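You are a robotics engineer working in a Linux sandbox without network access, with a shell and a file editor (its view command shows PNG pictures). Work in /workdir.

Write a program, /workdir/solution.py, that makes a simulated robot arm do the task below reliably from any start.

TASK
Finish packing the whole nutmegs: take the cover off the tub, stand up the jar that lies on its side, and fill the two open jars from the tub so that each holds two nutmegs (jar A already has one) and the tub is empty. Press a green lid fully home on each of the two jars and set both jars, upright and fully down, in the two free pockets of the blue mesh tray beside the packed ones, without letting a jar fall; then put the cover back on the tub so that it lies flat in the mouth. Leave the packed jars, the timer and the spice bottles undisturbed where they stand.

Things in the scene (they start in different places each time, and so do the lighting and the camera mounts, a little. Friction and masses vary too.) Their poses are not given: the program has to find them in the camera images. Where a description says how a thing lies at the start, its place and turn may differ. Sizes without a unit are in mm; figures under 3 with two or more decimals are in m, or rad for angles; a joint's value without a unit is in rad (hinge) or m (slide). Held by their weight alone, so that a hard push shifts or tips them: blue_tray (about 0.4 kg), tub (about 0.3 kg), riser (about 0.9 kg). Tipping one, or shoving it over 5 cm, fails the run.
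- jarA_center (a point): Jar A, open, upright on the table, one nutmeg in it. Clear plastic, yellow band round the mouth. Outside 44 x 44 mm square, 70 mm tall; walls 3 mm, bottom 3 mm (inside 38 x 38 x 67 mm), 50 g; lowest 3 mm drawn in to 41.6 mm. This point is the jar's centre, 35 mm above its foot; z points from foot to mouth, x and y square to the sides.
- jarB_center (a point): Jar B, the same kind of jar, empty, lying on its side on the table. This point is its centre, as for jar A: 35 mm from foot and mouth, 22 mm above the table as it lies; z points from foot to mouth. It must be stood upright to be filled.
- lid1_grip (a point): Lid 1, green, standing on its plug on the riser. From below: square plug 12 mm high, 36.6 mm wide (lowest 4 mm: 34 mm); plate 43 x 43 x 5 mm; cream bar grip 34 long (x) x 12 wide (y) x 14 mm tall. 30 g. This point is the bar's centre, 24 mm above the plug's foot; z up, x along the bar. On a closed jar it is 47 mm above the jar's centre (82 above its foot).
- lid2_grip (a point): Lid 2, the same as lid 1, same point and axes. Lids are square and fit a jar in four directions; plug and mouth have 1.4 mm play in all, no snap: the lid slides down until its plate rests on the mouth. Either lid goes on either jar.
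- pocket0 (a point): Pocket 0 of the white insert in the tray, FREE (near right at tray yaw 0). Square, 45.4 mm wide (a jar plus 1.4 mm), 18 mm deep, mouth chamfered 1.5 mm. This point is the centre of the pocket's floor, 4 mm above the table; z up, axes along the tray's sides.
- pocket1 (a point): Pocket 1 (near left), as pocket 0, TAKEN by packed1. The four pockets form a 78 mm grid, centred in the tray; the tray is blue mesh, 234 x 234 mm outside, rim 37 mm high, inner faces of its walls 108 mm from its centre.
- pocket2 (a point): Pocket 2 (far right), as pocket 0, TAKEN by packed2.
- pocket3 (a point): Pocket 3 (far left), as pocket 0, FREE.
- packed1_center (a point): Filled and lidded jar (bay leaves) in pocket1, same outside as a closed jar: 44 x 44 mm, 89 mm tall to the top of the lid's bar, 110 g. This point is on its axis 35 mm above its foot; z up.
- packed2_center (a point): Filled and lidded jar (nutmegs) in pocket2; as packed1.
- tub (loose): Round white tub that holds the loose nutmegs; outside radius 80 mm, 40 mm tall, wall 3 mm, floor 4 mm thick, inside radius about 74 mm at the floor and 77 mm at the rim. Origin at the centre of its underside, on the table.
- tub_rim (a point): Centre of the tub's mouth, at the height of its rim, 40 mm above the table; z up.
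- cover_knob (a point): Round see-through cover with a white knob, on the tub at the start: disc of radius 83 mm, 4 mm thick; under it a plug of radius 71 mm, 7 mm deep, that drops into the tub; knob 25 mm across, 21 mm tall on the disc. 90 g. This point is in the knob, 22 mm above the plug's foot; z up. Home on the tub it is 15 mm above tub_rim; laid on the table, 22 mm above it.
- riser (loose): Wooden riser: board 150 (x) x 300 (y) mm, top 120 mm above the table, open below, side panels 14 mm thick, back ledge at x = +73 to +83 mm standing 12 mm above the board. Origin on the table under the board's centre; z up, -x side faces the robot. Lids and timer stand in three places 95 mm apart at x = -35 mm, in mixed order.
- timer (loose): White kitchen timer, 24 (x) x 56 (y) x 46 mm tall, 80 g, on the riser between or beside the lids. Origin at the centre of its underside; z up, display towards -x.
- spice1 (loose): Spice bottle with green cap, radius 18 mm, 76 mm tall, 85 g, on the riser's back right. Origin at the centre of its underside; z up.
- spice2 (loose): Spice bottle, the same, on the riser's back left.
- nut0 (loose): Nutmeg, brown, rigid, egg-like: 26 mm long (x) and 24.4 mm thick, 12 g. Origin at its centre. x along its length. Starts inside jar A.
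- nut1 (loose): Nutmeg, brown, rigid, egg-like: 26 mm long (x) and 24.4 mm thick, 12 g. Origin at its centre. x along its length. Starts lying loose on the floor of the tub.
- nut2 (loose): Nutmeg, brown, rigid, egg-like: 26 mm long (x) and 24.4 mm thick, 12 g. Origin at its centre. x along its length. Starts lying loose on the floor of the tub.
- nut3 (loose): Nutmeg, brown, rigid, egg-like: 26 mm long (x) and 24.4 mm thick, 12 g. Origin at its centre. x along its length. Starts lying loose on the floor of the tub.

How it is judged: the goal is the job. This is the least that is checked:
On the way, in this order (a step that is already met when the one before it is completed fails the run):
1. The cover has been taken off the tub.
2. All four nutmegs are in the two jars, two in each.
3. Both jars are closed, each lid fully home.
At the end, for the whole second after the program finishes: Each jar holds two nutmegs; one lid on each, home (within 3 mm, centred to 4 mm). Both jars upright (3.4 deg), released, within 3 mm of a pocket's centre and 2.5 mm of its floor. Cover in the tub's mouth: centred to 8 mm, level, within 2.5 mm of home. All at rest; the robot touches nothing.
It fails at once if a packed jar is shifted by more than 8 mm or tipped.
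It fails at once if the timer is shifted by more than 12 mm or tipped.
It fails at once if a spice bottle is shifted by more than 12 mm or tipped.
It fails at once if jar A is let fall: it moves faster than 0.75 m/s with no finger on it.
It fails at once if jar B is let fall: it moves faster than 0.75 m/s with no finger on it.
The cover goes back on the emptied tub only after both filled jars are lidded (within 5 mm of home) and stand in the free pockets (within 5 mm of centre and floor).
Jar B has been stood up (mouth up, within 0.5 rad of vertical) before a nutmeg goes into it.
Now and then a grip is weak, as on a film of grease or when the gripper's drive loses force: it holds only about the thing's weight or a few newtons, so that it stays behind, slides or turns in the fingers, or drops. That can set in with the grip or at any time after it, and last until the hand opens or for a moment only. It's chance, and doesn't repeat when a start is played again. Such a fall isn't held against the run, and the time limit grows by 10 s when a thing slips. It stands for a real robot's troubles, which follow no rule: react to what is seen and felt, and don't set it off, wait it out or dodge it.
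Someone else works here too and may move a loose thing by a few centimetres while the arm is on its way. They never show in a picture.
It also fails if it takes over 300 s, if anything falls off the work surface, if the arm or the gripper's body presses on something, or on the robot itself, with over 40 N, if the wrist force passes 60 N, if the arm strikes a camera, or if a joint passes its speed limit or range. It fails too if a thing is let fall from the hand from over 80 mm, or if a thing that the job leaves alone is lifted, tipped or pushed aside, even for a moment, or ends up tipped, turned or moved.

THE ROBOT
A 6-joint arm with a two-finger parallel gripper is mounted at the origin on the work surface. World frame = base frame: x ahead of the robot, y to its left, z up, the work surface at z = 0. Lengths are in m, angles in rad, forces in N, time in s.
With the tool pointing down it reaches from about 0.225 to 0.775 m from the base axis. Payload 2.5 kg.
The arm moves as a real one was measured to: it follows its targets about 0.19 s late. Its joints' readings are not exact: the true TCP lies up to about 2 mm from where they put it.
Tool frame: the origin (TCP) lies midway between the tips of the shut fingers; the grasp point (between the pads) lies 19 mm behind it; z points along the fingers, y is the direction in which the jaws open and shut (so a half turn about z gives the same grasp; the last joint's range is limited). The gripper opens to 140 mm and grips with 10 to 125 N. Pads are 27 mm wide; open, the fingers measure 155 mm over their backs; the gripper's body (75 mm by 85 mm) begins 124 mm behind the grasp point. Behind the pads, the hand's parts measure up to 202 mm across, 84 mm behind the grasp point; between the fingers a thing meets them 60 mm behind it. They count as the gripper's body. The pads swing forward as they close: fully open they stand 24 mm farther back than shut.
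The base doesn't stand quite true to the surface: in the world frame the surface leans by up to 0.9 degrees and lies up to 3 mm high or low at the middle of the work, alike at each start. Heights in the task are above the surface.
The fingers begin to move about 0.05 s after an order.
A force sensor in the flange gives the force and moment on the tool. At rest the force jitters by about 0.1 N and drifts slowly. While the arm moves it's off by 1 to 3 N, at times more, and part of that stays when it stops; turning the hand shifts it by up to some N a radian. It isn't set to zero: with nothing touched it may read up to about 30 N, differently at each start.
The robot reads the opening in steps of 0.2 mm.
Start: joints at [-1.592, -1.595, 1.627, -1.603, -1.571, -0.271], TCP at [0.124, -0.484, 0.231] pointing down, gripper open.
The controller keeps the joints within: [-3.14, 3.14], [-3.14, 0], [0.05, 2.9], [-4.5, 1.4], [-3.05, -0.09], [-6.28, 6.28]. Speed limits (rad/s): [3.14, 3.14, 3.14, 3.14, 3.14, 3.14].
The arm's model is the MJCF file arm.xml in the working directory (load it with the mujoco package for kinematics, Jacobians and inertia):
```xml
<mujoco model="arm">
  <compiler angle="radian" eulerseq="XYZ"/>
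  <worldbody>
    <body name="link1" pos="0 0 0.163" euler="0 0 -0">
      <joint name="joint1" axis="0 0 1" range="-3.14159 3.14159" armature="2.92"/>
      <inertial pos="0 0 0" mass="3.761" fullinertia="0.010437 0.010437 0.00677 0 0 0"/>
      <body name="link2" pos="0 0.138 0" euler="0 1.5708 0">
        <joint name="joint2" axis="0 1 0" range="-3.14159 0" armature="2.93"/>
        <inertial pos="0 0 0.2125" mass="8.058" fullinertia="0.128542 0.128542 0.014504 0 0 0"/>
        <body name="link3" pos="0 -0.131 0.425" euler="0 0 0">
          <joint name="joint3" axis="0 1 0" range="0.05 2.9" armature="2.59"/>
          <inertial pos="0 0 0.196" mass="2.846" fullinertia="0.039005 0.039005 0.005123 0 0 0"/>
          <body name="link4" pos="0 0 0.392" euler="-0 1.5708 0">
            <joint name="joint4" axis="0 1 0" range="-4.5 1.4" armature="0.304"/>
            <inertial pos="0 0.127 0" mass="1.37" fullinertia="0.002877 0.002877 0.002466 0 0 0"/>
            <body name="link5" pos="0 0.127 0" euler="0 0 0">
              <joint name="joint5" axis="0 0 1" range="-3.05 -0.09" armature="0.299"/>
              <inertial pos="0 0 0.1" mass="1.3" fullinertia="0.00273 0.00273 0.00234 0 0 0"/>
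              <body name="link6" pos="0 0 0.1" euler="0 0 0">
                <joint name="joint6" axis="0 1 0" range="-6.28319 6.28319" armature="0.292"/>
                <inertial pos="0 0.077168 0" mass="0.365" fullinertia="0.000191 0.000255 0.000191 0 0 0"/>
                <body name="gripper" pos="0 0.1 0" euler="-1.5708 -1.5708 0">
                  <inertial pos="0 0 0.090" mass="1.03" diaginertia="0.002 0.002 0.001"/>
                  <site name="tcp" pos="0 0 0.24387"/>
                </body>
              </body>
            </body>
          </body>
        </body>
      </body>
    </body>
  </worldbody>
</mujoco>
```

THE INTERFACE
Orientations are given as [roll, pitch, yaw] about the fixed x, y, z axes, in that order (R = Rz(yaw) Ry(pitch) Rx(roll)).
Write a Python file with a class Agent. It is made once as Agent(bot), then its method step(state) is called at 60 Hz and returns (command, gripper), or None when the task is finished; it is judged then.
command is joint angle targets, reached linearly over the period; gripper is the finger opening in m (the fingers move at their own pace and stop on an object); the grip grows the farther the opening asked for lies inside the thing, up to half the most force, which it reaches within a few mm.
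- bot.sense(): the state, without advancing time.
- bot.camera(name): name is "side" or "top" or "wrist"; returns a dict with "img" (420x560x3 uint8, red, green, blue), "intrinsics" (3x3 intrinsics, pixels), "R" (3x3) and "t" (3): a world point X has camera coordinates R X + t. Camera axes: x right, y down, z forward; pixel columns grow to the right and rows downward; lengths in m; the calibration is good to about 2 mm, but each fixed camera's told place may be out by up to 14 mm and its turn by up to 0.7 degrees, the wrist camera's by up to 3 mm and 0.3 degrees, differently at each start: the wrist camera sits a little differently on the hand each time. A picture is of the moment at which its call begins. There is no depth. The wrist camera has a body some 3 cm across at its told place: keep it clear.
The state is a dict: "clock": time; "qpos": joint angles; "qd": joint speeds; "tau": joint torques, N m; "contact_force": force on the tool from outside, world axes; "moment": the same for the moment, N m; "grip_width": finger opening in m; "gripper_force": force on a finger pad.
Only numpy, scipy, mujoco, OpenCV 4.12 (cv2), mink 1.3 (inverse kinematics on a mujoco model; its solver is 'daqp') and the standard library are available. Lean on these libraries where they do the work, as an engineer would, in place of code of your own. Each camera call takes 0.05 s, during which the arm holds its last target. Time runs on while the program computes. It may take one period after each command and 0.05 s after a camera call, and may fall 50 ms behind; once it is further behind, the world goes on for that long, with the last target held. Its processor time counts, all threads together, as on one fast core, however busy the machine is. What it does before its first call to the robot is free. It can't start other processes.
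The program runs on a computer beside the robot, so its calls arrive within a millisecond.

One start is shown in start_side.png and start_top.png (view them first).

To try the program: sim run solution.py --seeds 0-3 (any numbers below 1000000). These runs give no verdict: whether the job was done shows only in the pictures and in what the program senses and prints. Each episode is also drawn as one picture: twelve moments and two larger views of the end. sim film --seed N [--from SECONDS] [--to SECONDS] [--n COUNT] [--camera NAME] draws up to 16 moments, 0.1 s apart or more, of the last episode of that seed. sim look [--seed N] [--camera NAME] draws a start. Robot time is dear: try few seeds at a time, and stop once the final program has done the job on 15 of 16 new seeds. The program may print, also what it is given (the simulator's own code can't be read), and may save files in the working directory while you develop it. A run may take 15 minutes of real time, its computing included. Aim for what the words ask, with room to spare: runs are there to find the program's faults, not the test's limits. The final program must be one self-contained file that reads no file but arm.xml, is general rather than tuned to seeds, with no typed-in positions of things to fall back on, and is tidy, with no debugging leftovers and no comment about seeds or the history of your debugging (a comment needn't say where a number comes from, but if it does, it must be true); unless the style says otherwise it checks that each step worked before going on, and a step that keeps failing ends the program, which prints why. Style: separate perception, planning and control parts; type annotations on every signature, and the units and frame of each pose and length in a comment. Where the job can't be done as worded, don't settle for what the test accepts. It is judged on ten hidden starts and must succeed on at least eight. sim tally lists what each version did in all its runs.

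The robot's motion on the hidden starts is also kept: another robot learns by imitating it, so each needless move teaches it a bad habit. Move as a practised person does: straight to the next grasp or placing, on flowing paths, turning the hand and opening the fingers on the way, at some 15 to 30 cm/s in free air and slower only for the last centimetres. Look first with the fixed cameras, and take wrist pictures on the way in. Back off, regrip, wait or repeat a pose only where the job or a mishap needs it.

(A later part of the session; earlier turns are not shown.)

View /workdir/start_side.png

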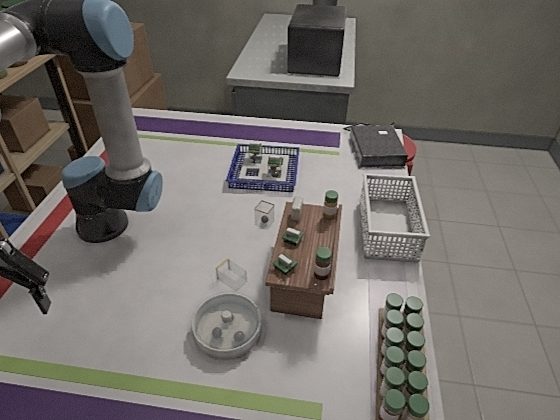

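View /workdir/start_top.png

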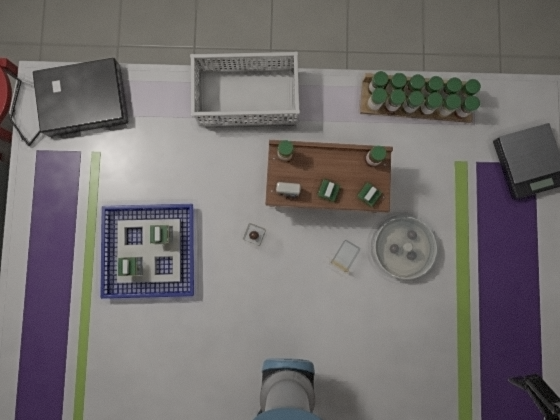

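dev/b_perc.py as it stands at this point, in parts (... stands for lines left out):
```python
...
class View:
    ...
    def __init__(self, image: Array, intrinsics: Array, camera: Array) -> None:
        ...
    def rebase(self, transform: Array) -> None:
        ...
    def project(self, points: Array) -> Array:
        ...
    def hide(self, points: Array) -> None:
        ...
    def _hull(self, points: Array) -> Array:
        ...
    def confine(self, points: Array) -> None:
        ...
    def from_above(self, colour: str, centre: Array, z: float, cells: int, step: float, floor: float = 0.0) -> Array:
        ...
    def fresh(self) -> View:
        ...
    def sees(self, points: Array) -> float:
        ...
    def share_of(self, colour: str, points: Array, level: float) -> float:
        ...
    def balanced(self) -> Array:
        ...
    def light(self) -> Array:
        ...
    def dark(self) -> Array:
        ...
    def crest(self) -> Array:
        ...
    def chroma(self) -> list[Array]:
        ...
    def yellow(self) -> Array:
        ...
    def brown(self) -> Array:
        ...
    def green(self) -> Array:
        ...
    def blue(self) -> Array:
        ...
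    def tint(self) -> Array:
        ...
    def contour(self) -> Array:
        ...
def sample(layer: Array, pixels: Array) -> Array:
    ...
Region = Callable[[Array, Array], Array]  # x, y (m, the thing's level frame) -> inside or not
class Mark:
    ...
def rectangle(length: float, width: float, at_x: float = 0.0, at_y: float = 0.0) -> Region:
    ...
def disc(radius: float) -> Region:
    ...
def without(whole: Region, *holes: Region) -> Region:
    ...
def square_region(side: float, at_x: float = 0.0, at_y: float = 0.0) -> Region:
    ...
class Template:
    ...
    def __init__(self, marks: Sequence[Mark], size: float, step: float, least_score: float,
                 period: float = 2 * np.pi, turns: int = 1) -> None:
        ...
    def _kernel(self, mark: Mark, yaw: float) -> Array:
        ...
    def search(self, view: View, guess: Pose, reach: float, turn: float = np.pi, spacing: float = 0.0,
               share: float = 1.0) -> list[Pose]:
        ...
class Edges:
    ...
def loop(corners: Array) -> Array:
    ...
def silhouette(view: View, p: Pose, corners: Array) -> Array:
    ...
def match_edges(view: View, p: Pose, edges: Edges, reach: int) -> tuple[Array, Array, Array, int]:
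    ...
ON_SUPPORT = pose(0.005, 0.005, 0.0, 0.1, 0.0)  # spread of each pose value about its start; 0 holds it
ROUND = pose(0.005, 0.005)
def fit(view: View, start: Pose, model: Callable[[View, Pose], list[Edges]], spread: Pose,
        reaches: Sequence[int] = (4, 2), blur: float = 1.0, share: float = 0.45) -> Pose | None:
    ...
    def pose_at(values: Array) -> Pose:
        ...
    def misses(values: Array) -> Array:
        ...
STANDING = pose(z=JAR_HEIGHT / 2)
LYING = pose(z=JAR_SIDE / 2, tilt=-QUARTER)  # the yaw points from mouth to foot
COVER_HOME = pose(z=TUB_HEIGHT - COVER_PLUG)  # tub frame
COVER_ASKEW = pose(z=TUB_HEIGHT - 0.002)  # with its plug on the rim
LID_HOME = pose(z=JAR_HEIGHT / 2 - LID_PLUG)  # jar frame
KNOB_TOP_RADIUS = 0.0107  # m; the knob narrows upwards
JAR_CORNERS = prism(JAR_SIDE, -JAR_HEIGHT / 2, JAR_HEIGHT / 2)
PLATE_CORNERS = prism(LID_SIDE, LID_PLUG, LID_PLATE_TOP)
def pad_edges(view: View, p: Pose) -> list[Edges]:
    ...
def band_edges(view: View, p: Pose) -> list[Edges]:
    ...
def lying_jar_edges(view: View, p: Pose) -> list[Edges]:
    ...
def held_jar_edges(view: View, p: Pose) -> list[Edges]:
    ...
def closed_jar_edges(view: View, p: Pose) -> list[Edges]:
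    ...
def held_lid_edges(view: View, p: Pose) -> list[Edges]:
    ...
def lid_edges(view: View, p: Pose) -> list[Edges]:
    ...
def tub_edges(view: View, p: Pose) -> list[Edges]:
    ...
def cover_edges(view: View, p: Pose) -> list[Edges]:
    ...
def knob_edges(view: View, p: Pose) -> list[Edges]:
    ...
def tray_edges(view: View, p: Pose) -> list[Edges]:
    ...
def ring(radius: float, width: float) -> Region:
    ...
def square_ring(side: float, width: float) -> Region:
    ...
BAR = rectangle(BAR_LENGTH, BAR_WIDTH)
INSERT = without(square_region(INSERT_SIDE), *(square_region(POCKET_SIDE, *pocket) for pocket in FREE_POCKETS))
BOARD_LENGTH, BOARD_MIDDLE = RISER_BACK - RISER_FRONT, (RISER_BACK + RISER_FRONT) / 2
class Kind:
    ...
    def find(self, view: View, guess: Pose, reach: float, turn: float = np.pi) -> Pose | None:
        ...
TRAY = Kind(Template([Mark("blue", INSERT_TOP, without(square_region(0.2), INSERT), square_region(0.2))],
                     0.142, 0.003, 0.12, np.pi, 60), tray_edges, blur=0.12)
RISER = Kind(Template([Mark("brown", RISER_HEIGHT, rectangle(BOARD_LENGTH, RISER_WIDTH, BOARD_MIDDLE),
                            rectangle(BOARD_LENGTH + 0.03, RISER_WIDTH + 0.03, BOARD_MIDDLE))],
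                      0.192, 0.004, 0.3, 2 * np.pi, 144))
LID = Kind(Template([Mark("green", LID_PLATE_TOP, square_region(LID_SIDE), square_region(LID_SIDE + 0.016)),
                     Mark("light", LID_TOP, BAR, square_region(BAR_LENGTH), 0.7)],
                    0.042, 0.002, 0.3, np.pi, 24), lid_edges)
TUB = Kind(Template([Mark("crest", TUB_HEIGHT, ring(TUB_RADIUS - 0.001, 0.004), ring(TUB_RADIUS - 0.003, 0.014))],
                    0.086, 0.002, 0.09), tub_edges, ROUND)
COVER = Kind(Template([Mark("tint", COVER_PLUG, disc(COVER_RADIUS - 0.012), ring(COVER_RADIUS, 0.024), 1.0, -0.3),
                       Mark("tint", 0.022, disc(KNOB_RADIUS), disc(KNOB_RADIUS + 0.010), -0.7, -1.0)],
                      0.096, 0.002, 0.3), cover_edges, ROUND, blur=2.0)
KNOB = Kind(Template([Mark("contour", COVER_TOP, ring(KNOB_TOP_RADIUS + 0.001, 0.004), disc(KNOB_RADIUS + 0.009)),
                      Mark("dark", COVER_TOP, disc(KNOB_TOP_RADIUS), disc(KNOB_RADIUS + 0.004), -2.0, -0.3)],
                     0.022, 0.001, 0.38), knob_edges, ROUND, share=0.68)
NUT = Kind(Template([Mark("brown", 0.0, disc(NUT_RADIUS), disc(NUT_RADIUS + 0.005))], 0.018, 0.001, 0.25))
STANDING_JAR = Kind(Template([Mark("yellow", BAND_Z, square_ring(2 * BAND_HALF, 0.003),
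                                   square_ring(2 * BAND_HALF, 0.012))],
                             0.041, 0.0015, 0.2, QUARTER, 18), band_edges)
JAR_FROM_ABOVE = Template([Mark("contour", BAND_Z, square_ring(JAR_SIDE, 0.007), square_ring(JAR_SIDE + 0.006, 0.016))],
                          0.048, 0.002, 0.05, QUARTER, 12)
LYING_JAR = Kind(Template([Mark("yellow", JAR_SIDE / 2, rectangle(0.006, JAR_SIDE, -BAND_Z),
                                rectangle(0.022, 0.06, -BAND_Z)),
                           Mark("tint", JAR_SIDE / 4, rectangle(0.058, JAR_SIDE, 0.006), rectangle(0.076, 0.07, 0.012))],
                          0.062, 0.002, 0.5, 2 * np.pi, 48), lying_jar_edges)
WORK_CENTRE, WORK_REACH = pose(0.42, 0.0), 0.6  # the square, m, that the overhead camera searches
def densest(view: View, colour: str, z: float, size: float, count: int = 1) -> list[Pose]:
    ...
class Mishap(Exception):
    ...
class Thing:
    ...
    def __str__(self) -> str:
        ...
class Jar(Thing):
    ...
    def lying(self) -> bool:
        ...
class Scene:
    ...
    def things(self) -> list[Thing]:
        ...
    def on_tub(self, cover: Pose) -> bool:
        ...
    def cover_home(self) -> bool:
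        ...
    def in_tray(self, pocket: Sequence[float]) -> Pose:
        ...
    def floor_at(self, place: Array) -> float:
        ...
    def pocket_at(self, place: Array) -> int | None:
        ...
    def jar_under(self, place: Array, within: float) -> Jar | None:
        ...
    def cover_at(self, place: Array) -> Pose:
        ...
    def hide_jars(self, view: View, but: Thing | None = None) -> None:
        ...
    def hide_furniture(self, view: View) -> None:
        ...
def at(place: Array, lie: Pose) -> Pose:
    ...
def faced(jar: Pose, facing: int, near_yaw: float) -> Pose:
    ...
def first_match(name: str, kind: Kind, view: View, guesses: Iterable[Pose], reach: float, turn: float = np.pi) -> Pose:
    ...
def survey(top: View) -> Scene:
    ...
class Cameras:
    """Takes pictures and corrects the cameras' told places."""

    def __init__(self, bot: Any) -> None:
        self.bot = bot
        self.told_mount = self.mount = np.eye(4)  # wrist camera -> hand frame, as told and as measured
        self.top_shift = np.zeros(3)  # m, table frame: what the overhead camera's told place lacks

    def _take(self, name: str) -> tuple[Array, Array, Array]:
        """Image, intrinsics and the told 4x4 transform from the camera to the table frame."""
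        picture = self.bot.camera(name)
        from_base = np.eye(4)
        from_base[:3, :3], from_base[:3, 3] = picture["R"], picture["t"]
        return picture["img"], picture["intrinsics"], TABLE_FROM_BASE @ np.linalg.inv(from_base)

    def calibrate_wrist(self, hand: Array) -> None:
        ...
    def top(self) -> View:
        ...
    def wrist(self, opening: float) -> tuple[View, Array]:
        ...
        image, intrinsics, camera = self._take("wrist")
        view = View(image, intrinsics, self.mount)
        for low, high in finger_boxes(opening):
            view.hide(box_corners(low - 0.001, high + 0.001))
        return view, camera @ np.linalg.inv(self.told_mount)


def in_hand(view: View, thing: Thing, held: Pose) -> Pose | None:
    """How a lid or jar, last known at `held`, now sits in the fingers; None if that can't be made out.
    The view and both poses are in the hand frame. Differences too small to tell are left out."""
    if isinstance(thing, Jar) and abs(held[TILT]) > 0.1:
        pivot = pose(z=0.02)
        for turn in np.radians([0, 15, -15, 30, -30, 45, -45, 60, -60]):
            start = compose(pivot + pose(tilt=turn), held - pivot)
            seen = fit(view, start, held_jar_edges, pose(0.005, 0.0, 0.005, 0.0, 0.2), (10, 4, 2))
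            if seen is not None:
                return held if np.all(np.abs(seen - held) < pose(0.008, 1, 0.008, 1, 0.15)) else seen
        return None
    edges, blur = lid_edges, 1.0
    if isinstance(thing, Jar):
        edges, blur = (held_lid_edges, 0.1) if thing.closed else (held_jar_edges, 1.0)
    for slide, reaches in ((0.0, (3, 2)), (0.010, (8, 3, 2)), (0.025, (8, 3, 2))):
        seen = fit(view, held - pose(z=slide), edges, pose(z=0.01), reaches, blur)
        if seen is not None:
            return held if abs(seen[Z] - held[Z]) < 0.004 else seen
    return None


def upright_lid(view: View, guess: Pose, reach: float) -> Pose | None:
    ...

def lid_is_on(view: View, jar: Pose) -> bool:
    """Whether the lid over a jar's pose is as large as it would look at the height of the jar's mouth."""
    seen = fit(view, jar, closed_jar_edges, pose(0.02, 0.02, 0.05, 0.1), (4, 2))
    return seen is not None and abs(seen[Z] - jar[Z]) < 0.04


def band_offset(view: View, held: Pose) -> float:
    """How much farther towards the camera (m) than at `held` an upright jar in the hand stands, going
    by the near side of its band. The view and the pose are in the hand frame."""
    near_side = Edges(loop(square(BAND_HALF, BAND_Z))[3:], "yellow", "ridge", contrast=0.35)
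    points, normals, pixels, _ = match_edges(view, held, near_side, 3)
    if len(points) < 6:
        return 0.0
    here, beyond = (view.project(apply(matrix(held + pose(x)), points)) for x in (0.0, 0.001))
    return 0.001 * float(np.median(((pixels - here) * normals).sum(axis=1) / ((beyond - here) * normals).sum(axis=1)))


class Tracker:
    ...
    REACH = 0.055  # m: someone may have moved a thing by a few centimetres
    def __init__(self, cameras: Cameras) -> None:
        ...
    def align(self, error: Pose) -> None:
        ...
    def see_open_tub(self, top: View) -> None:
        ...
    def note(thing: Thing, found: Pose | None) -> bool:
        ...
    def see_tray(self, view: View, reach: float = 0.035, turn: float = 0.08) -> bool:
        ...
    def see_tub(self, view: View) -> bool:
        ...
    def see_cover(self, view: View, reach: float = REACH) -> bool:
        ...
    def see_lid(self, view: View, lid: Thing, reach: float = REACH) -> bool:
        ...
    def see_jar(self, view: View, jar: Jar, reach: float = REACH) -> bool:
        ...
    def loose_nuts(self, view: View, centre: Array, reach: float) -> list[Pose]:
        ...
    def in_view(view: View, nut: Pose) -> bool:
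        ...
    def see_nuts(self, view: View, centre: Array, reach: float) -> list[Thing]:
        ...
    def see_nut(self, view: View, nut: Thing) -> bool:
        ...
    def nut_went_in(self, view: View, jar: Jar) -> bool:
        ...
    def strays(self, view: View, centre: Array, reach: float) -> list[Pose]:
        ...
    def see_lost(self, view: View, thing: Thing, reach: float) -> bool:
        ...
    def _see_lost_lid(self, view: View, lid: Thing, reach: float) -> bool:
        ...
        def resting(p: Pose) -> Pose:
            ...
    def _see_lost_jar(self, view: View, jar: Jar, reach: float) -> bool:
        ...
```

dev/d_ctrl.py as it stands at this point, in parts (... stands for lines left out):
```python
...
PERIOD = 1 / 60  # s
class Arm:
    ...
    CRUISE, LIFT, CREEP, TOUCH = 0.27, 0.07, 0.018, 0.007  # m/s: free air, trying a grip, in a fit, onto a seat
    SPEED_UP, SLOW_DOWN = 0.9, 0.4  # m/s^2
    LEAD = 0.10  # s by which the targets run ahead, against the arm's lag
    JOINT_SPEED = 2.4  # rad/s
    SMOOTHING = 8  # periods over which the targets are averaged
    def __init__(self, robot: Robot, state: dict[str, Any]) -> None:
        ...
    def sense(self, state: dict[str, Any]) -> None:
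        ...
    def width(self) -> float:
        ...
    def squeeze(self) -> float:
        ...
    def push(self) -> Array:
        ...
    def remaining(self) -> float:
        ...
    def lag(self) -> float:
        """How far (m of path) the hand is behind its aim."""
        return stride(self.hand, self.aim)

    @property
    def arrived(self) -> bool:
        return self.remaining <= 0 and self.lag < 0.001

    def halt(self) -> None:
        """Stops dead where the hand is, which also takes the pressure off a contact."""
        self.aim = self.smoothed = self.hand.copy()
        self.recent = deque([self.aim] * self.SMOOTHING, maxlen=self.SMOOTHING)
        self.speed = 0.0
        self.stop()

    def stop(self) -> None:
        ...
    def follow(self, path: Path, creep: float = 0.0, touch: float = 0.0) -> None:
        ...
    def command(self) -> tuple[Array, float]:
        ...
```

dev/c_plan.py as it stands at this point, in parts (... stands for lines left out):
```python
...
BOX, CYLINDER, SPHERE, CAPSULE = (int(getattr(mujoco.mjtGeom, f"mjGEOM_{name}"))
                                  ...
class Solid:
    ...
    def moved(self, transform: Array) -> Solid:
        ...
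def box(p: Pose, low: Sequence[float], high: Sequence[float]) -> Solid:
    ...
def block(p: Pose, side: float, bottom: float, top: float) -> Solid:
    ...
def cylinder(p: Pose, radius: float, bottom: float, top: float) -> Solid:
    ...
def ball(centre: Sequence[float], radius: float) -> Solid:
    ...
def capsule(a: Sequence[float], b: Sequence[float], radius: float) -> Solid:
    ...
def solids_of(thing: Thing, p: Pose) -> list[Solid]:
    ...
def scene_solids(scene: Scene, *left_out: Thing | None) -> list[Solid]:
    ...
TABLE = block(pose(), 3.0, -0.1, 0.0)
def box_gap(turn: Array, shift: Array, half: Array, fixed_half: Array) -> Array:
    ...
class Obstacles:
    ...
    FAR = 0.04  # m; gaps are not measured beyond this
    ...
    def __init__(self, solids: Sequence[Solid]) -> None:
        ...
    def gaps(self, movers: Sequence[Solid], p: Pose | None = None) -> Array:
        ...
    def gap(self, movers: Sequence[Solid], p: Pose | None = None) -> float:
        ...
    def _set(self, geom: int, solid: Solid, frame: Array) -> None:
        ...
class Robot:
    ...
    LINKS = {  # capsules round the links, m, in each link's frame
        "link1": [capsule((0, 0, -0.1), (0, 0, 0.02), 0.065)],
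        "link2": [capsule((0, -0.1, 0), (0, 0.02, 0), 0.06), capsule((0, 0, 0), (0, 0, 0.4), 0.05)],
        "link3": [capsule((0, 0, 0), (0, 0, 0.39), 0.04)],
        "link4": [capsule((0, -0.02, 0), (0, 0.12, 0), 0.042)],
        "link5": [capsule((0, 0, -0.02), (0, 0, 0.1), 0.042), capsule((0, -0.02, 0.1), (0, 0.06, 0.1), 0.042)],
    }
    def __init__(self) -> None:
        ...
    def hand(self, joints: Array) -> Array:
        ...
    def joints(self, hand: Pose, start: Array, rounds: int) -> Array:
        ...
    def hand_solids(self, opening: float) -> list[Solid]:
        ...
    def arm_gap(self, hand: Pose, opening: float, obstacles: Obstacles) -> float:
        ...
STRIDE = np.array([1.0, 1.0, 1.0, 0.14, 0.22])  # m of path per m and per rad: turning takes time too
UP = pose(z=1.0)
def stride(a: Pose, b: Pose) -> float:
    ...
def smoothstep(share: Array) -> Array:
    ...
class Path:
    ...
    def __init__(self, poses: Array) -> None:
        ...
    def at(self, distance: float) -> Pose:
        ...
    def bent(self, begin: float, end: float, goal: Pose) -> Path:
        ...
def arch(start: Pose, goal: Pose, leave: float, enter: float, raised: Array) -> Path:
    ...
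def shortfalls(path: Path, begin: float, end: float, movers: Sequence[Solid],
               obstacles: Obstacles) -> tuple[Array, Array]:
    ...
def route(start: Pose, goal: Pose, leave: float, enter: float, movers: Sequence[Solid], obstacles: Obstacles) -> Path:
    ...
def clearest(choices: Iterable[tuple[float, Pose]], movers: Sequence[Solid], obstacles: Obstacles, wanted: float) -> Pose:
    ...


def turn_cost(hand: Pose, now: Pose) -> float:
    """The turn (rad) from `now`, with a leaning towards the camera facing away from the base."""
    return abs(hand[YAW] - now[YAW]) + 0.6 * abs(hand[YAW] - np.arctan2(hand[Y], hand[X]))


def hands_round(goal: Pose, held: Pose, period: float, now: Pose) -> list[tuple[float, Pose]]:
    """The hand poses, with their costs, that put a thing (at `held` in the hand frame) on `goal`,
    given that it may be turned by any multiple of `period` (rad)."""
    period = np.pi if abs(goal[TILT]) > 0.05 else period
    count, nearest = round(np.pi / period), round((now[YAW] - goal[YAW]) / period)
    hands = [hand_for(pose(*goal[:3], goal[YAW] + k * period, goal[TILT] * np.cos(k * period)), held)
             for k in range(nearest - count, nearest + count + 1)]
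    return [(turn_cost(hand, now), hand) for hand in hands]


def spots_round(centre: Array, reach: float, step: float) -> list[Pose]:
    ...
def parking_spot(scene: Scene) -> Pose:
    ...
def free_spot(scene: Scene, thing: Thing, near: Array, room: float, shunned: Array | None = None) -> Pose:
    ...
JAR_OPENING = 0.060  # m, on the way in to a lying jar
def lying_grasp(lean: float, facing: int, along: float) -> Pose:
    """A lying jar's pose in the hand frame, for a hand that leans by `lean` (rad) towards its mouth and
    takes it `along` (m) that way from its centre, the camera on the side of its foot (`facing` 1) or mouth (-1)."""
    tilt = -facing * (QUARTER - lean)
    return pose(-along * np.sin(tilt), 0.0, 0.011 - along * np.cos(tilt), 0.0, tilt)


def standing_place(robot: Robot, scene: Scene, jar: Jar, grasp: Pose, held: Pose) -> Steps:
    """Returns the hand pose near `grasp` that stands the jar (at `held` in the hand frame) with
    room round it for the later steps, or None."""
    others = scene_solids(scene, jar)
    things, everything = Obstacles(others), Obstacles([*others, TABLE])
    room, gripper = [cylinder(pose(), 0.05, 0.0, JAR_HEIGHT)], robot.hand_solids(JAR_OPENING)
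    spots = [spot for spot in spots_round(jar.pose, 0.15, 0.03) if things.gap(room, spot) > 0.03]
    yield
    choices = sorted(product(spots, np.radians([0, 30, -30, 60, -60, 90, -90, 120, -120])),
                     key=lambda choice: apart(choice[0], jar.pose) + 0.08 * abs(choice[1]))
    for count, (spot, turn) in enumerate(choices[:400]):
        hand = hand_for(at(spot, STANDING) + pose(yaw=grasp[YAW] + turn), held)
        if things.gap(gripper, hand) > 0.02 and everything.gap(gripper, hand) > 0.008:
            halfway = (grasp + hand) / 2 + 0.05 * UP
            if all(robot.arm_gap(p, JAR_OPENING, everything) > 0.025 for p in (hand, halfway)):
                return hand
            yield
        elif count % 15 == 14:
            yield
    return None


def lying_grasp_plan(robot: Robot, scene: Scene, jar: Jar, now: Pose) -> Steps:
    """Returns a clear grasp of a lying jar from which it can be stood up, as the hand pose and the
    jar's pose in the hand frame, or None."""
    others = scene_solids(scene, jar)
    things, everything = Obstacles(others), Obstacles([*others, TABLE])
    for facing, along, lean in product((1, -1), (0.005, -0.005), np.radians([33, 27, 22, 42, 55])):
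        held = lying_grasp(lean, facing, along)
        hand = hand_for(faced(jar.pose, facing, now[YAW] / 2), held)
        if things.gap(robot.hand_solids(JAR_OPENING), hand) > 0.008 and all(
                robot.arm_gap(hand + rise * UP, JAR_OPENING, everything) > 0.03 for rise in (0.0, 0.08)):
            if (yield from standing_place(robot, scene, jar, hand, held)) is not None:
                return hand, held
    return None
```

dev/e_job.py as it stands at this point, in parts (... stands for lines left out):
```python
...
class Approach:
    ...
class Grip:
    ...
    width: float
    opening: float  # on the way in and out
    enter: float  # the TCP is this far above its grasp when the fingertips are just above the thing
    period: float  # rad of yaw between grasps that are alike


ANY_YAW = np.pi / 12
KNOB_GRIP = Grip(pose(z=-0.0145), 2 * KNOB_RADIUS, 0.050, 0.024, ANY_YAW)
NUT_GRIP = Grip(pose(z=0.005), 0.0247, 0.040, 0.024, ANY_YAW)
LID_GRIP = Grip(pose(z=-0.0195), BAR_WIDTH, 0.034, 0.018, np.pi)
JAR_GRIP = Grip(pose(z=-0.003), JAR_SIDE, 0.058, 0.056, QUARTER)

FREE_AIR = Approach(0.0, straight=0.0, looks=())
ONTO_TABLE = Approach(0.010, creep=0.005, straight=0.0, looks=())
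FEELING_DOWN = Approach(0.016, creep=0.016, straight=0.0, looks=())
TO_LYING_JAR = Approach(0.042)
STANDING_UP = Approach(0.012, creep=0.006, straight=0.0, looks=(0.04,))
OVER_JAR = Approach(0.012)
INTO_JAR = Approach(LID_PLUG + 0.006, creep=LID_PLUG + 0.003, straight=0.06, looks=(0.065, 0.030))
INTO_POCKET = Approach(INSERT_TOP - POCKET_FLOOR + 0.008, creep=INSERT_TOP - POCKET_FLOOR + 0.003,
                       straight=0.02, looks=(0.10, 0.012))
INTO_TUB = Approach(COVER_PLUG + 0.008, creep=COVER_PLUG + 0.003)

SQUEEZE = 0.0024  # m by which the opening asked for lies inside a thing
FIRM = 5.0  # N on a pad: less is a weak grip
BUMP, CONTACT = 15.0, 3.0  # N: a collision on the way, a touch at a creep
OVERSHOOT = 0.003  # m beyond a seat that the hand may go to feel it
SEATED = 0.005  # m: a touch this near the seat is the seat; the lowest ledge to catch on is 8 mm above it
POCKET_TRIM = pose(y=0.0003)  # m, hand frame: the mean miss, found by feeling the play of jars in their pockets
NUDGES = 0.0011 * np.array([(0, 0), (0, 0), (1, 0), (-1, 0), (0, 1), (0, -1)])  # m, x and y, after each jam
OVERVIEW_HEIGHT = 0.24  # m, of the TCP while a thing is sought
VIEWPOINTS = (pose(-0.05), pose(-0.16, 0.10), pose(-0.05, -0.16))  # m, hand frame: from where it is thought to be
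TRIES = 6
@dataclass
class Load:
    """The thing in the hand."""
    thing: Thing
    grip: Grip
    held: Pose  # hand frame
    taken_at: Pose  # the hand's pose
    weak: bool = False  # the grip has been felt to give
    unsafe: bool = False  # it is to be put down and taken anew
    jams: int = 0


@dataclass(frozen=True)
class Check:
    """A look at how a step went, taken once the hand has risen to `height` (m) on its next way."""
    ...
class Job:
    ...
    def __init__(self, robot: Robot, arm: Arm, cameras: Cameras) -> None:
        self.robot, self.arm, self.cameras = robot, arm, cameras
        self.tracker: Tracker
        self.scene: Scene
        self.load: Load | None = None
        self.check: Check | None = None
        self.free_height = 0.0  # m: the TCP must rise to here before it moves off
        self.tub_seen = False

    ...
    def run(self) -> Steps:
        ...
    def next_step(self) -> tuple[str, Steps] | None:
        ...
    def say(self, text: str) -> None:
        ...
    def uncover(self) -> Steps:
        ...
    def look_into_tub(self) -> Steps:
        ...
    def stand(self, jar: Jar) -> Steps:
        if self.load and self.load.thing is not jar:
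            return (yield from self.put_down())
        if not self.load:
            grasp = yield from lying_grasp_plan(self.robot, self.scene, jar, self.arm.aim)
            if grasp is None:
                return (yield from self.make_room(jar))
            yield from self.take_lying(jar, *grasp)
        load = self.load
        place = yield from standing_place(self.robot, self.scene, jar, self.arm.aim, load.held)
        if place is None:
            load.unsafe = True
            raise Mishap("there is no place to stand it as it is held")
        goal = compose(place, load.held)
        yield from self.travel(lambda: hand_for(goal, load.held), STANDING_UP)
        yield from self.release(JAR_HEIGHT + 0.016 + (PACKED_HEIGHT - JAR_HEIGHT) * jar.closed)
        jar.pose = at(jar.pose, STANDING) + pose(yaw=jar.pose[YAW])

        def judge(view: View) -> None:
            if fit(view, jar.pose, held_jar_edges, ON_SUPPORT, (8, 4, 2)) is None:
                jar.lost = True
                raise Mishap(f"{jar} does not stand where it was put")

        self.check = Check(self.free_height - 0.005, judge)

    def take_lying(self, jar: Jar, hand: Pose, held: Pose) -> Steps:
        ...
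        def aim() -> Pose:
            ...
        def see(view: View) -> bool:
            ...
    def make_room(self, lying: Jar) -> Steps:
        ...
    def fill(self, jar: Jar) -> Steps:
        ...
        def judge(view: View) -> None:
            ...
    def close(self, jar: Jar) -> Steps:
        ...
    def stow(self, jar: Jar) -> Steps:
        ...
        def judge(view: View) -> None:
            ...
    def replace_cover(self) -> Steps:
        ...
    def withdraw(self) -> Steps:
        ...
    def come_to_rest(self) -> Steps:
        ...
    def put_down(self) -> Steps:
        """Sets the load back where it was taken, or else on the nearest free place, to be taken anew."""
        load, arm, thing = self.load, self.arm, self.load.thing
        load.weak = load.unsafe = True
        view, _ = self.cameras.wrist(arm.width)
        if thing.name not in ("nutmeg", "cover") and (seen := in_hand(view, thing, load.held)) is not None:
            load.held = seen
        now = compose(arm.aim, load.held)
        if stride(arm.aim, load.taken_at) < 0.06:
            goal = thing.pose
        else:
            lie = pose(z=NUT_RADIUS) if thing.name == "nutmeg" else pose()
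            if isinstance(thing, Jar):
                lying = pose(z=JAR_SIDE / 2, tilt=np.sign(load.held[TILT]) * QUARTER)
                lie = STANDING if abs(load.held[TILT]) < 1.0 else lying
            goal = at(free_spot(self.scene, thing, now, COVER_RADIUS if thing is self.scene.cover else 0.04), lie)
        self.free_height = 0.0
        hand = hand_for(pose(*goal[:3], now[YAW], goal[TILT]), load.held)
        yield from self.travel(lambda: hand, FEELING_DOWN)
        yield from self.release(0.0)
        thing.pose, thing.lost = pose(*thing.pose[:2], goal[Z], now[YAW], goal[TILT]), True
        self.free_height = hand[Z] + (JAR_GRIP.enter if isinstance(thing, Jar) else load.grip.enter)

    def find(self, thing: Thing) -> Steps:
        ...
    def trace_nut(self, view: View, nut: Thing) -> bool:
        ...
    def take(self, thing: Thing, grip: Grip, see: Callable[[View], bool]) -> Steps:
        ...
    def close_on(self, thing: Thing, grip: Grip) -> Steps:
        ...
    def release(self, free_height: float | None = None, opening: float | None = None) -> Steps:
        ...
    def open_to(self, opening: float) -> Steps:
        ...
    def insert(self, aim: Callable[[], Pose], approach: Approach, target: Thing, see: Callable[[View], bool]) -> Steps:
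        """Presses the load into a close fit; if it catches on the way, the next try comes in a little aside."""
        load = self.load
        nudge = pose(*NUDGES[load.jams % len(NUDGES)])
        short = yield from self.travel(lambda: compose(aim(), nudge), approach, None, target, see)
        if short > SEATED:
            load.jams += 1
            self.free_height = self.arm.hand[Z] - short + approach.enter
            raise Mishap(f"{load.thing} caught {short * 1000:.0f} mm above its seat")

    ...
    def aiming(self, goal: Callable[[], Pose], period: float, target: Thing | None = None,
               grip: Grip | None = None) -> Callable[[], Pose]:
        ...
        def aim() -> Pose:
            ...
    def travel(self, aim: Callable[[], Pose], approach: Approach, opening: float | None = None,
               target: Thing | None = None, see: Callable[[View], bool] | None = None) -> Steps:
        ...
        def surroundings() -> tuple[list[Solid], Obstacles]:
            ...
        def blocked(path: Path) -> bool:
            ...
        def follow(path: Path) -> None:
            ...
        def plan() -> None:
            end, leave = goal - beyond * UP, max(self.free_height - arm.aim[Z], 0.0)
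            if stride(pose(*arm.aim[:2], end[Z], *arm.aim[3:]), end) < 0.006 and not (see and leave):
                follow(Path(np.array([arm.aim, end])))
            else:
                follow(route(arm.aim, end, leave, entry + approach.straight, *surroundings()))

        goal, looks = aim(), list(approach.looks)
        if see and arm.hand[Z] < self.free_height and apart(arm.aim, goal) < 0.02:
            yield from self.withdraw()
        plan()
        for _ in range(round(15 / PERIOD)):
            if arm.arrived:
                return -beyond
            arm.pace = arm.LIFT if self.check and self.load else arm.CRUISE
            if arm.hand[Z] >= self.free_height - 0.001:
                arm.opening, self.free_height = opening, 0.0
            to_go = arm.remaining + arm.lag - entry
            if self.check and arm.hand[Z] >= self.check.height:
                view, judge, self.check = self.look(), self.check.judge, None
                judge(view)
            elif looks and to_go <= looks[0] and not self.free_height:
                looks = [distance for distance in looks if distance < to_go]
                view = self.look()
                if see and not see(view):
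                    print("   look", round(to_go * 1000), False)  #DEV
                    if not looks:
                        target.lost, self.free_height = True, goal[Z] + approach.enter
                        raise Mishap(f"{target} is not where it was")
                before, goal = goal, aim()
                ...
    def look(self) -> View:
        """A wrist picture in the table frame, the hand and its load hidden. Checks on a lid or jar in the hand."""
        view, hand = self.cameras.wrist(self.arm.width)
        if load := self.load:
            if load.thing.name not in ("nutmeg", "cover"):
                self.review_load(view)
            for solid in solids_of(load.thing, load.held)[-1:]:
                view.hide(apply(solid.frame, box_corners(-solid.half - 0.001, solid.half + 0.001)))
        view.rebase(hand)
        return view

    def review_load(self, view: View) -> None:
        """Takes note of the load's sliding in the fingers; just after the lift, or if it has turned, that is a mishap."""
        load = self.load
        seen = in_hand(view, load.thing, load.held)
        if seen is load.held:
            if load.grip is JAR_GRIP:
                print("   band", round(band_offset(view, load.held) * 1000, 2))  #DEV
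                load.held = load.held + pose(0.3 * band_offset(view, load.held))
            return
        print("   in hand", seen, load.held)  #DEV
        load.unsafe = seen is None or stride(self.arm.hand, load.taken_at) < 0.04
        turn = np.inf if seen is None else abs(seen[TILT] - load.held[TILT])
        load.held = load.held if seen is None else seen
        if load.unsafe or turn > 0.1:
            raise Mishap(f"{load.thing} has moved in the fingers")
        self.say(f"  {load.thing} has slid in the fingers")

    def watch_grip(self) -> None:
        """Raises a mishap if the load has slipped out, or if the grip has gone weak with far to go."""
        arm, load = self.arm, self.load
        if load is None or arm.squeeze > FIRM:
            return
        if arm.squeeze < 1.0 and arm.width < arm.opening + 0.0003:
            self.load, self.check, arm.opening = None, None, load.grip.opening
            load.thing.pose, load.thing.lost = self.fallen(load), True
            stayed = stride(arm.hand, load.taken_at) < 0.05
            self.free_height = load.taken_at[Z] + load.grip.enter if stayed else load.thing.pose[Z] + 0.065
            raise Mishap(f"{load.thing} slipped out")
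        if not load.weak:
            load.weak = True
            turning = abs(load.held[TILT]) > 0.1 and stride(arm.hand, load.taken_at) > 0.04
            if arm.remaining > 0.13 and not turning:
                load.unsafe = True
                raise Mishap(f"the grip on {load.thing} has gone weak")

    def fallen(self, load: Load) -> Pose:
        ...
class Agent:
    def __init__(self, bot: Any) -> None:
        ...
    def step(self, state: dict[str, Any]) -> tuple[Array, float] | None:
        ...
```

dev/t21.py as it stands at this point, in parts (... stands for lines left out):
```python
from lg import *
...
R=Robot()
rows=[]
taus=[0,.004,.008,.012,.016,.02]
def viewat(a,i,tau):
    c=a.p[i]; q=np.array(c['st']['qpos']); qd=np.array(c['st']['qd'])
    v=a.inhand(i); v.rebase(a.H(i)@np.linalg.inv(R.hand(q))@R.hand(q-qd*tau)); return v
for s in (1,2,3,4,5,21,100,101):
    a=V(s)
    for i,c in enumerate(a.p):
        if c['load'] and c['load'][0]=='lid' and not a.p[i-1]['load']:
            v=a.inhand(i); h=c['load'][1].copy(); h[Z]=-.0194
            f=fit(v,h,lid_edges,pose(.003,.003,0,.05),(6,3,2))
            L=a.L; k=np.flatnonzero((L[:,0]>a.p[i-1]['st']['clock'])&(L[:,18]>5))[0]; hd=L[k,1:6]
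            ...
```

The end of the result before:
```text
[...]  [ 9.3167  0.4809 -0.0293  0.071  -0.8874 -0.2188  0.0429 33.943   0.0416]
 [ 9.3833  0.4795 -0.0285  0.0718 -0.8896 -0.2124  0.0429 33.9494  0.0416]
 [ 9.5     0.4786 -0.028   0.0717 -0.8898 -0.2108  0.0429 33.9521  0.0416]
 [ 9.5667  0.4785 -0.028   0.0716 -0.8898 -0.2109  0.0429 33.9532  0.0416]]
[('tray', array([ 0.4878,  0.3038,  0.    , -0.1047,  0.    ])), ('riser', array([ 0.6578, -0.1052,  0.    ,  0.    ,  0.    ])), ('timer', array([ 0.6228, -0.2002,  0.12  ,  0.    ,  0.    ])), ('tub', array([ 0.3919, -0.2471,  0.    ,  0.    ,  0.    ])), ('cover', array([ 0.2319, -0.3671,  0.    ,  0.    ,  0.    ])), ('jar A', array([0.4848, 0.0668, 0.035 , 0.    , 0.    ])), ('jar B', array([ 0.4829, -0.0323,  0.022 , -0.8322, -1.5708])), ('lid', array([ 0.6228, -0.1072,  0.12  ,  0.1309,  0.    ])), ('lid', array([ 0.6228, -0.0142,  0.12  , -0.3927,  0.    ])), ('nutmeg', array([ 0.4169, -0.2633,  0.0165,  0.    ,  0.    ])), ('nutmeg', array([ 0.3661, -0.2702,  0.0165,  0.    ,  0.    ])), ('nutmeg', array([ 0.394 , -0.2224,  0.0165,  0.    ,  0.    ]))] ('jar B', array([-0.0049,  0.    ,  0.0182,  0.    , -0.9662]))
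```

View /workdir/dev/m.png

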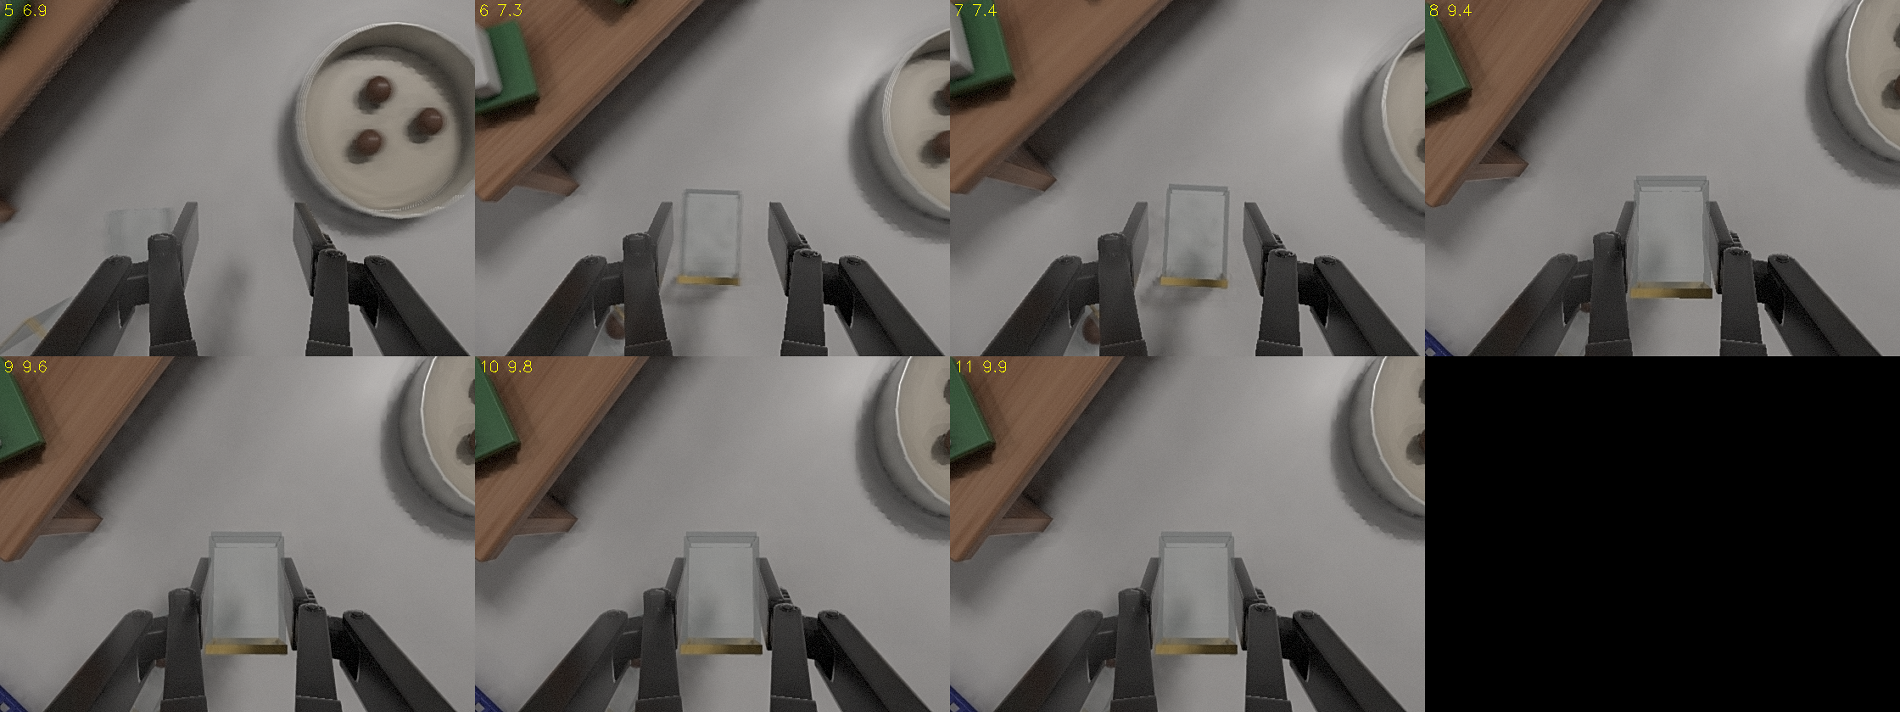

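```bash
cd /workdir/dev; cat > sub.py <<'E'
def sub(f,pairs):
    s=open(f).read()
    for a,b in pairs:
        assert s.count(a)==1,(f,a,s.count(a))
        s=s.replace(a,b)
    open(f,'w').write(s)
E
python - <<'E'
from sub import sub
sub('b_perc.py',[
('''                return held if np.all(np.abs(seen - held) < pose(0.008, 1, 0.008, 1, 0.15)) else seen
''','''                now, before = (view.project(apply(matrix(p), JAR_CORNERS)) for p in (seen, held))
                print("   jar px", np.abs(now - before).max().round(1), seen - held)  #DEV
                return held if np.abs(now - before).max() < 18 else seen
'''),
('''            return held if abs(seen[Z] - held[Z]) < 0.004 else seen
''','''            rise = seen[Z] - held[Z] if isinstance(thing, Jar) else min(seen[Z] - held[Z], 0.0)  # a lid can only sink
            return held if abs(rise) < 0.004 else seen
'''),
('''def band_offset(view: View, held: Pose) -> float:
''','''def lid_offset(view: View, held: Pose) -> float:
    """How much farther towards the camera (m) than at `held` a lid sits in the hand. The view and the
    pose are in the hand frame."""
    seen = fit(view, held, lid_edges, pose(0.003, 0.001, 0.0, 0.02), (6, 3, 2))
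    return 0.0 if seen is None else seen[X] - held[X]


def band_offset(view: View, held: Pose) -> float:
'''),
('''        self.top_shift = np.zeros(3)  # m, table frame: what the overhead camera's told place lacks
''','''        self.top_shift = np.zeros(3)  # m, table frame: what the overhead camera's told place lacks
        self.hand_before = np.eye(4)
        self.delay = 0.0  # s: in dim light the wrist camera exposes for long, and shows the scene this much earlier
        self.delays = [0.0]  # s, the measurements of it
        self.motion = np.eye(4)  # table frame: where the camera was MOMENT before the last wrist picture, from where it was then
        self.eye = np.zeros(3)  # m, table frame: the camera's place at that picture
'''),
])
s=open('b_perc.py').read()
a=s.index("        self.hand_before = np.eye(4)"); b=s.index("    def _take(")
s=s[:a]+'''
'''+s[b:]
s=s.replace('''def in_hand(view''','''class Exposure:
    """On a long exposure, a picture from the moving hand shows things as they were a little before it was
    taken. This measures that delay from sightings of one still thing at different speeds."""

    def __init__(self) -> None:
        self.delay = 0.0  # s
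        self.measured: list[float] = []  # s
        self.last: tuple[Thing, Array, Array] | None = None  # thing, its x, y (m) with no delay allowed for, drift

    def note(self, thing: Thing, drift: Array) -> None:
        """Takes a new sighting, which each second of unknown delay would have put off by `drift` (x, y in m/s)."""
        place = thing.pose[:2] + self.delay * drift
        if self.last and self.last[0] is thing:
            gap, speed = place - self.last[1], drift - self.last[2]
            if np.linalg.norm(speed) > 0.08 and np.linalg.norm(gap) < 0.008:
                self.measured.append(gap @ speed / (speed @ speed))
                self.delay = max(float(np.median([0.0, *self.measured])), 0.0)
                print("   delay", round(self.measured[-1] * 1000, 1), round(self.delay * 1000, 1))  #DEV
                thing.pose = pose(*(place - self.delay * drift), *thing.pose[Z:])
        self.last = thing, place, drift


def in_hand(view''',1)
open('b_perc.py','w').write(s)

sub('d_ctrl.py',[
('''    def halt(self) -> None:''','''    def rewind(self, time: float) -> Array:
        """The 4x4 transform (table frame) that takes the hand back to where it was a short `time` (s) ago."""
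        joints, speeds = np.array(self.state["qpos"]), np.array(self.state["qd"])
        return self.robot.hand(joints - time * speeds) @ np.linalg.inv(self.robot.hand(joints))

    def halt(self) -> None:'''),
])
sub('c_plan.py',[
('''def standing_place(robot: Robot, scene: Scene, jar: Jar, grasp: Pose, held: Pose) -> Steps:
    """Returns the hand pose near `grasp` that stands the jar (at `held` in the hand frame) with
    room round it for the later steps, or None."""
''','''def standing_place(robot: Robot, scene: Scene, jar: Jar, grasp: Pose, held: Pose, planned: Pose | None = None) -> Steps:
    """Returns a pose in which the hand, now at `grasp`, can stand the jar (at `held` in the hand frame)
    with room round it for the later steps: the `planned` one if it still serves, else a near one, or None."""
'''),
('''    spots = [spot for spot in spots_round(jar.pose, 0.15, 0.03) if things.gap(room, spot) > 0.03]
    yield
    choices = sorted(product(spots, np.radians([0, 30, -30, 60, -60, 90, -90, 120, -120])),
                     key=lambda choice: apart(choice[0], jar.pose) + 0.08 * abs(choice[1]))
    for count, (spot, turn) in enumerate(choices[:400]):
        hand = hand_for(at(spot, STANDING) + pose(yaw=grasp[YAW] + turn), held)
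        if things.gap(gripper, hand) > 0.02 and everything.gap(gripper, hand) > 0.008:
            halfway = (grasp + hand) / 2 + 0.05 * UP
            if all(robot.arm_gap(p, JAR_OPENING, everything) > 0.025 for p in (hand, halfway)):
                return hand
            yield
        elif count % 15 == 14:
            yield
    return None
''','''
    def serves(goal: Pose, slack: float) -> bool:
        hand = hand_for(goal, held)
        return (things.gap(gripper, hand) > 0.02 - slack and everything.gap(gripper, hand) > 0.008 - slack / 3
                and all(robot.arm_gap(p, JAR_OPENING, everything) > 0.025 - slack
                        for p in (hand, (grasp + hand) / 2 + 0.05 * UP)))

    if planned is not None and things.gap(room, at(planned, pose())) > 0.022 and serves(planned, 0.006):
        return planned
    spots = [spot for spot in spots_round(jar.pose, 0.15, 0.03) if things.gap(room, spot) > 0.03]
    choices = sorted(product(spots, np.radians([0, 30, -30, 60, -60, 90, -90, 120, -120])),
                     key=lambda choice: apart(choice[0], jar.pose) + 0.08 * abs(choice[1]))
    for spot, turn in choices[:400]:
        goal = at(spot, STANDING) + pose(yaw=grasp[YAW] + turn)
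        if serves(goal, 0.0):
            return goal
    return None
'''),
('''def lying_grasp_plan(robot: Robot, scene: Scene, jar: Jar, now: Pose) -> Steps:
    """Returns a clear grasp of a lying jar from which it can be stood up, as the hand pose and the
    jar's pose in the hand frame, or None."""
''','''def lying_grasp_plan(robot: Robot, scene: Scene, jar: Jar, now: Pose) -> tuple[Pose, Pose, Pose] | None:
    """A clear grasp of a lying jar from which it can be stood up: the hand pose, the jar's pose in the
    hand frame and the pose in which it is to stand."""
'''),
('''            if (yield from standing_place(robot, scene, jar, hand, held)) is not None:
                return hand, held
''','''            if (goal := standing_place(robot, scene, jar, hand, held)) is not None:
                return hand, held, goal
'''),
('''held: Pose, planned: Pose | None = None) -> Steps:
    """Returns a pose in which''','''held: Pose,
                   planned: Pose | None = None) -> Pose | None:
    """A pose in which'''),
("else a near one, or None.","or else a near one."),
])
sub('e_job.py',[
('''        if not self.load:
            grasp = yield from lying_grasp_plan(self.robot, self.scene, jar, self.arm.aim)
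            if grasp is None:
                return (yield from self.make_room(jar))
            yield from self.take_lying(jar, *grasp)
        load = self.load
        place = yield from standing_place(self.robot, self.scene, jar, self.arm.aim, load.held)
        if place is None:
            load.unsafe = True
            raise Mishap("there is no place to stand it as it is held")
        goal = compose(place, load.held)
''','''        goal = None
        if not self.load:
            plan = lying_grasp_plan(self.robot, self.scene, jar, self.arm.aim)
            if plan is None:
                return (yield from self.make_room(jar))
            hand, held, goal = plan
            yield from self.take_lying(jar, hand, held)
        load = self.load
        goal = standing_place(self.robot, self.scene, jar, self.arm.aim, load.held, goal)
        if goal is None:
            load.unsafe = True
            raise Mishap("there is no place to stand it as it is held")
'''),
("NUT_GRIP = Grip(pose(z=0.005), 0.0247,","NUT_GRIP = Grip(pose(z=0.005), 0.0242,"),
("KNOB_GRIP = Grip(pose(z=-0.0145), 2 * KNOB_RADIUS,","KNOB_GRIP = Grip(pose(z=-0.0145), 0.0245,"),
('''    weak: bool = False  # the grip has been felt to give
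''','''    weak: int = 0  # periods for which the grip has been felt to give
'''),
('''        if not load.weak:
            load.weak = True
            turning = abs(load.held[TILT]) > 0.1 and stride(arm.hand, load.taken_at) > 0.04
            if arm.remaining > 0.13 and not turning:
                load.unsafe = True
                raise Mishap(f"the grip on {load.thing} has gone weak")
''','''        load.weak += 1
        turning = abs(load.held[TILT]) > 0.1 and stride(arm.hand, load.taken_at) > 0.06
        if load.weak == WEAK_PERIODS and arm.remaining > 0.13 and not turning and not load.unsafe:
            load.unsafe = True
            raise Mishap(f"the grip on {load.thing} has gone weak")
'''),
("        load.weak = load.unsafe = True\n","        load.unsafe = True\n"),
('''FIRM = 5.0  # N on a pad: less is a weak grip
''','''FIRM, WEAK_PERIODS = 5.0, 6  # a grip is weak if a pad's force stays under this many N for this many periods
'''),
('''        if stride(arm.aim, load.taken_at) < 0.06:
            goal = thing.pose
        else:
            lie = pose(z=NUT_RADIUS) if thing.name == "nutmeg" else pose()
            if isinstance(thing, Jar):
                lying = pose(z=JAR_SIDE / 2, tilt=np.sign(load.held[TILT]) * QUARTER)
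                lie = STANDING if abs(load.held[TILT]) < 1.0 else lying
            goal = at(free_spot(self.scene, thing, now, COVER_RADIUS if thing is self.scene.cover else 0.04), lie)
        self.free_height = 0.0
        hand = hand_for(pose(*goal[:3], now[YAW], goal[TILT]), load.held)
''','''        if stride(arm.aim, load.taken_at) < 0.09 or abs(load.taken_at[TILT]) > 0.1:
            goal, yaw = thing.pose, load.taken_at[YAW]
        else:
            lie = STANDING if isinstance(thing, Jar) else pose(z=NUT_RADIUS if thing.name == "nutmeg" else 0.0)
            room = COVER_RADIUS if thing is self.scene.cover else 0.05
            goal, yaw = at(free_spot(self.scene, thing, now, room), lie), now[YAW]
        self.free_height = 0.0
        hand = hand_for(pose(*goal[:3], yaw, load.taken_at[TILT] + load.grip.held[TILT]), load.held)
        if abs(hand[TILT] - load.taken_at[TILT]) > 0.15:  # the hand must not lean over onto the table
            hand = load.taken_at + 0.01 * UP
'''),
("thing.pose, thing.lost = pose(*thing.pose[:2], goal[Z], now[YAW], goal[TILT]), True","thing.pose, thing.lost = pose(*thing.pose[:2], goal[Z], yaw, goal[TILT]), True"),
('''        view.rebase(hand)
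        return view
''','''        view.rebase(self.arm.rewind(self.exposure.delay) @ hand)
        return view

    def drift(self, view: View, place: Array) -> Array:
        """How fast (x, y in m/s) a sighting at `place` (m) goes wrong with the picture's delay, as the hand now moves."""
        moment, eye = 0.01, view.camera[:3, 3]
        ray = apply(np.linalg.inv(self.arm.rewind(moment)), place) - eye
        return (eye + ray * (place[Z] - eye[Z]) / ray[Z] - place)[:2] / moment
'''),
('''                if see and not see(view):
                    print("   look", round(to_go * 1000), False)  #DEV
                    if not looks:
                        target.lost, self.free_height = True, goal[Z] + approach.enter
                        raise Mishap(f"{target} is not where it was")
''','''                if see and see(view):
                    self.exposure.note(target, self.drift(view, goal[:3] + (0.0, 0.0, approach.seen_at)))
                elif see and not looks:
                    target.lost, self.free_height = True, goal[Z] + approach.enter
                    raise Mishap(f"{target} is not where it was")
                else: print("   look", round(to_go * 1000), False)  #DEV
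'''.replace(" + (0.0, 0.0, approach.seen_at)","")),
('''        self.tracker: Tracker
''','''        self.exposure = Exposure()
        self.tracker: Tracker
'''),
('''                load.held = load.held + pose(0.3 * band_offset(view, load.held))
''','''                load.held = load.held + pose(0.3 * band_offset(view, load.held))
            elif load.grip is LID_GRIP:
                print("   lid", round(lid_offset(view, load.held) * 1000, 2))  #DEV
                load.held = load.held + pose(0.6 * lid_offset(view, load.held))
'''),
("self.free_height = self.arm.hand[Z] - short + approach.enter\n","self.free_height = self.arm.hand[Z] - short + approach.enter + approach.looks[-1]\n"),
])
E
cat > t23.py <<'E'
exec(open('t21.py').read().split('for s in (1,2')[0])
for s in (1,2,3,4,5,6,7,19,21,100,101):
    a=V(s)
    for i,c in enumerate(a.p):
        if c['load'] and c['load'][0]=='jar B' and abs(c['load'][1][TILT])>.1:
            print(s,i,end=' '); r=in_hand(a.inhand(i),Jar('b',pose()),c['load'][1]); 
            if r is None: print(None)
            break
    i=[k for k,c in enumerate(a.p) if c['name']=='top'][1]; t=scene_of(a,i)
    for j in t.scene.jars: j.closed=False
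    t0=time.process_time(); r=lying_grasp_plan(R,t.scene,t.scene.jars[1],pose(yaw=-1)); print('   plan',round(time.process_time()-t0,3),r is not None)
E
python t23.py
```

```text
1 7    jar px 6.5 [ 0.0025  0.      0.0019  0.     -0.0574]
   plan 0.018 True
2 7    jar px 3.7 [ 0.0027  0.      0.0039  0.     -0.0159]
   plan 0.021 True
3 7    jar px 6.6 [ 0.0026  0.      0.002   0.     -0.0554]
   plan 0.013 True
4 7    jar px 6.3 [ 0.0034  0.      0.0029  0.     -0.0333]
   plan 0.013 True
5 7    jar px 7.5 [ 0.0024  0.      0.002   0.     -0.0799]
   plan 0.013 True
6 17    jar px 5.6 [ 0.003   0.      0.005   0.     -0.0484]
   plan 0.143 False
7 7    jar px 5.7 [ 0.0027  0.      0.0032  0.     -0.0444]
   plan 0.019 True
19 8    jar px 15.9 [-0.0002  0.      0.0053  0.      0.2207]
   plan 0.112 False
21 10    jar px 7.3 [ 0.0025  0.      0.0021  0.     -0.0745]
   plan 0.006 False
100 8    jar px 9.4 [0.0027 0.     0.01   0.     0.0999]
   plan 0.014 True
101 7    jar px 9.4 [0.0053 0.     0.012  0.     0.1657]
   plan 0.019 True
```

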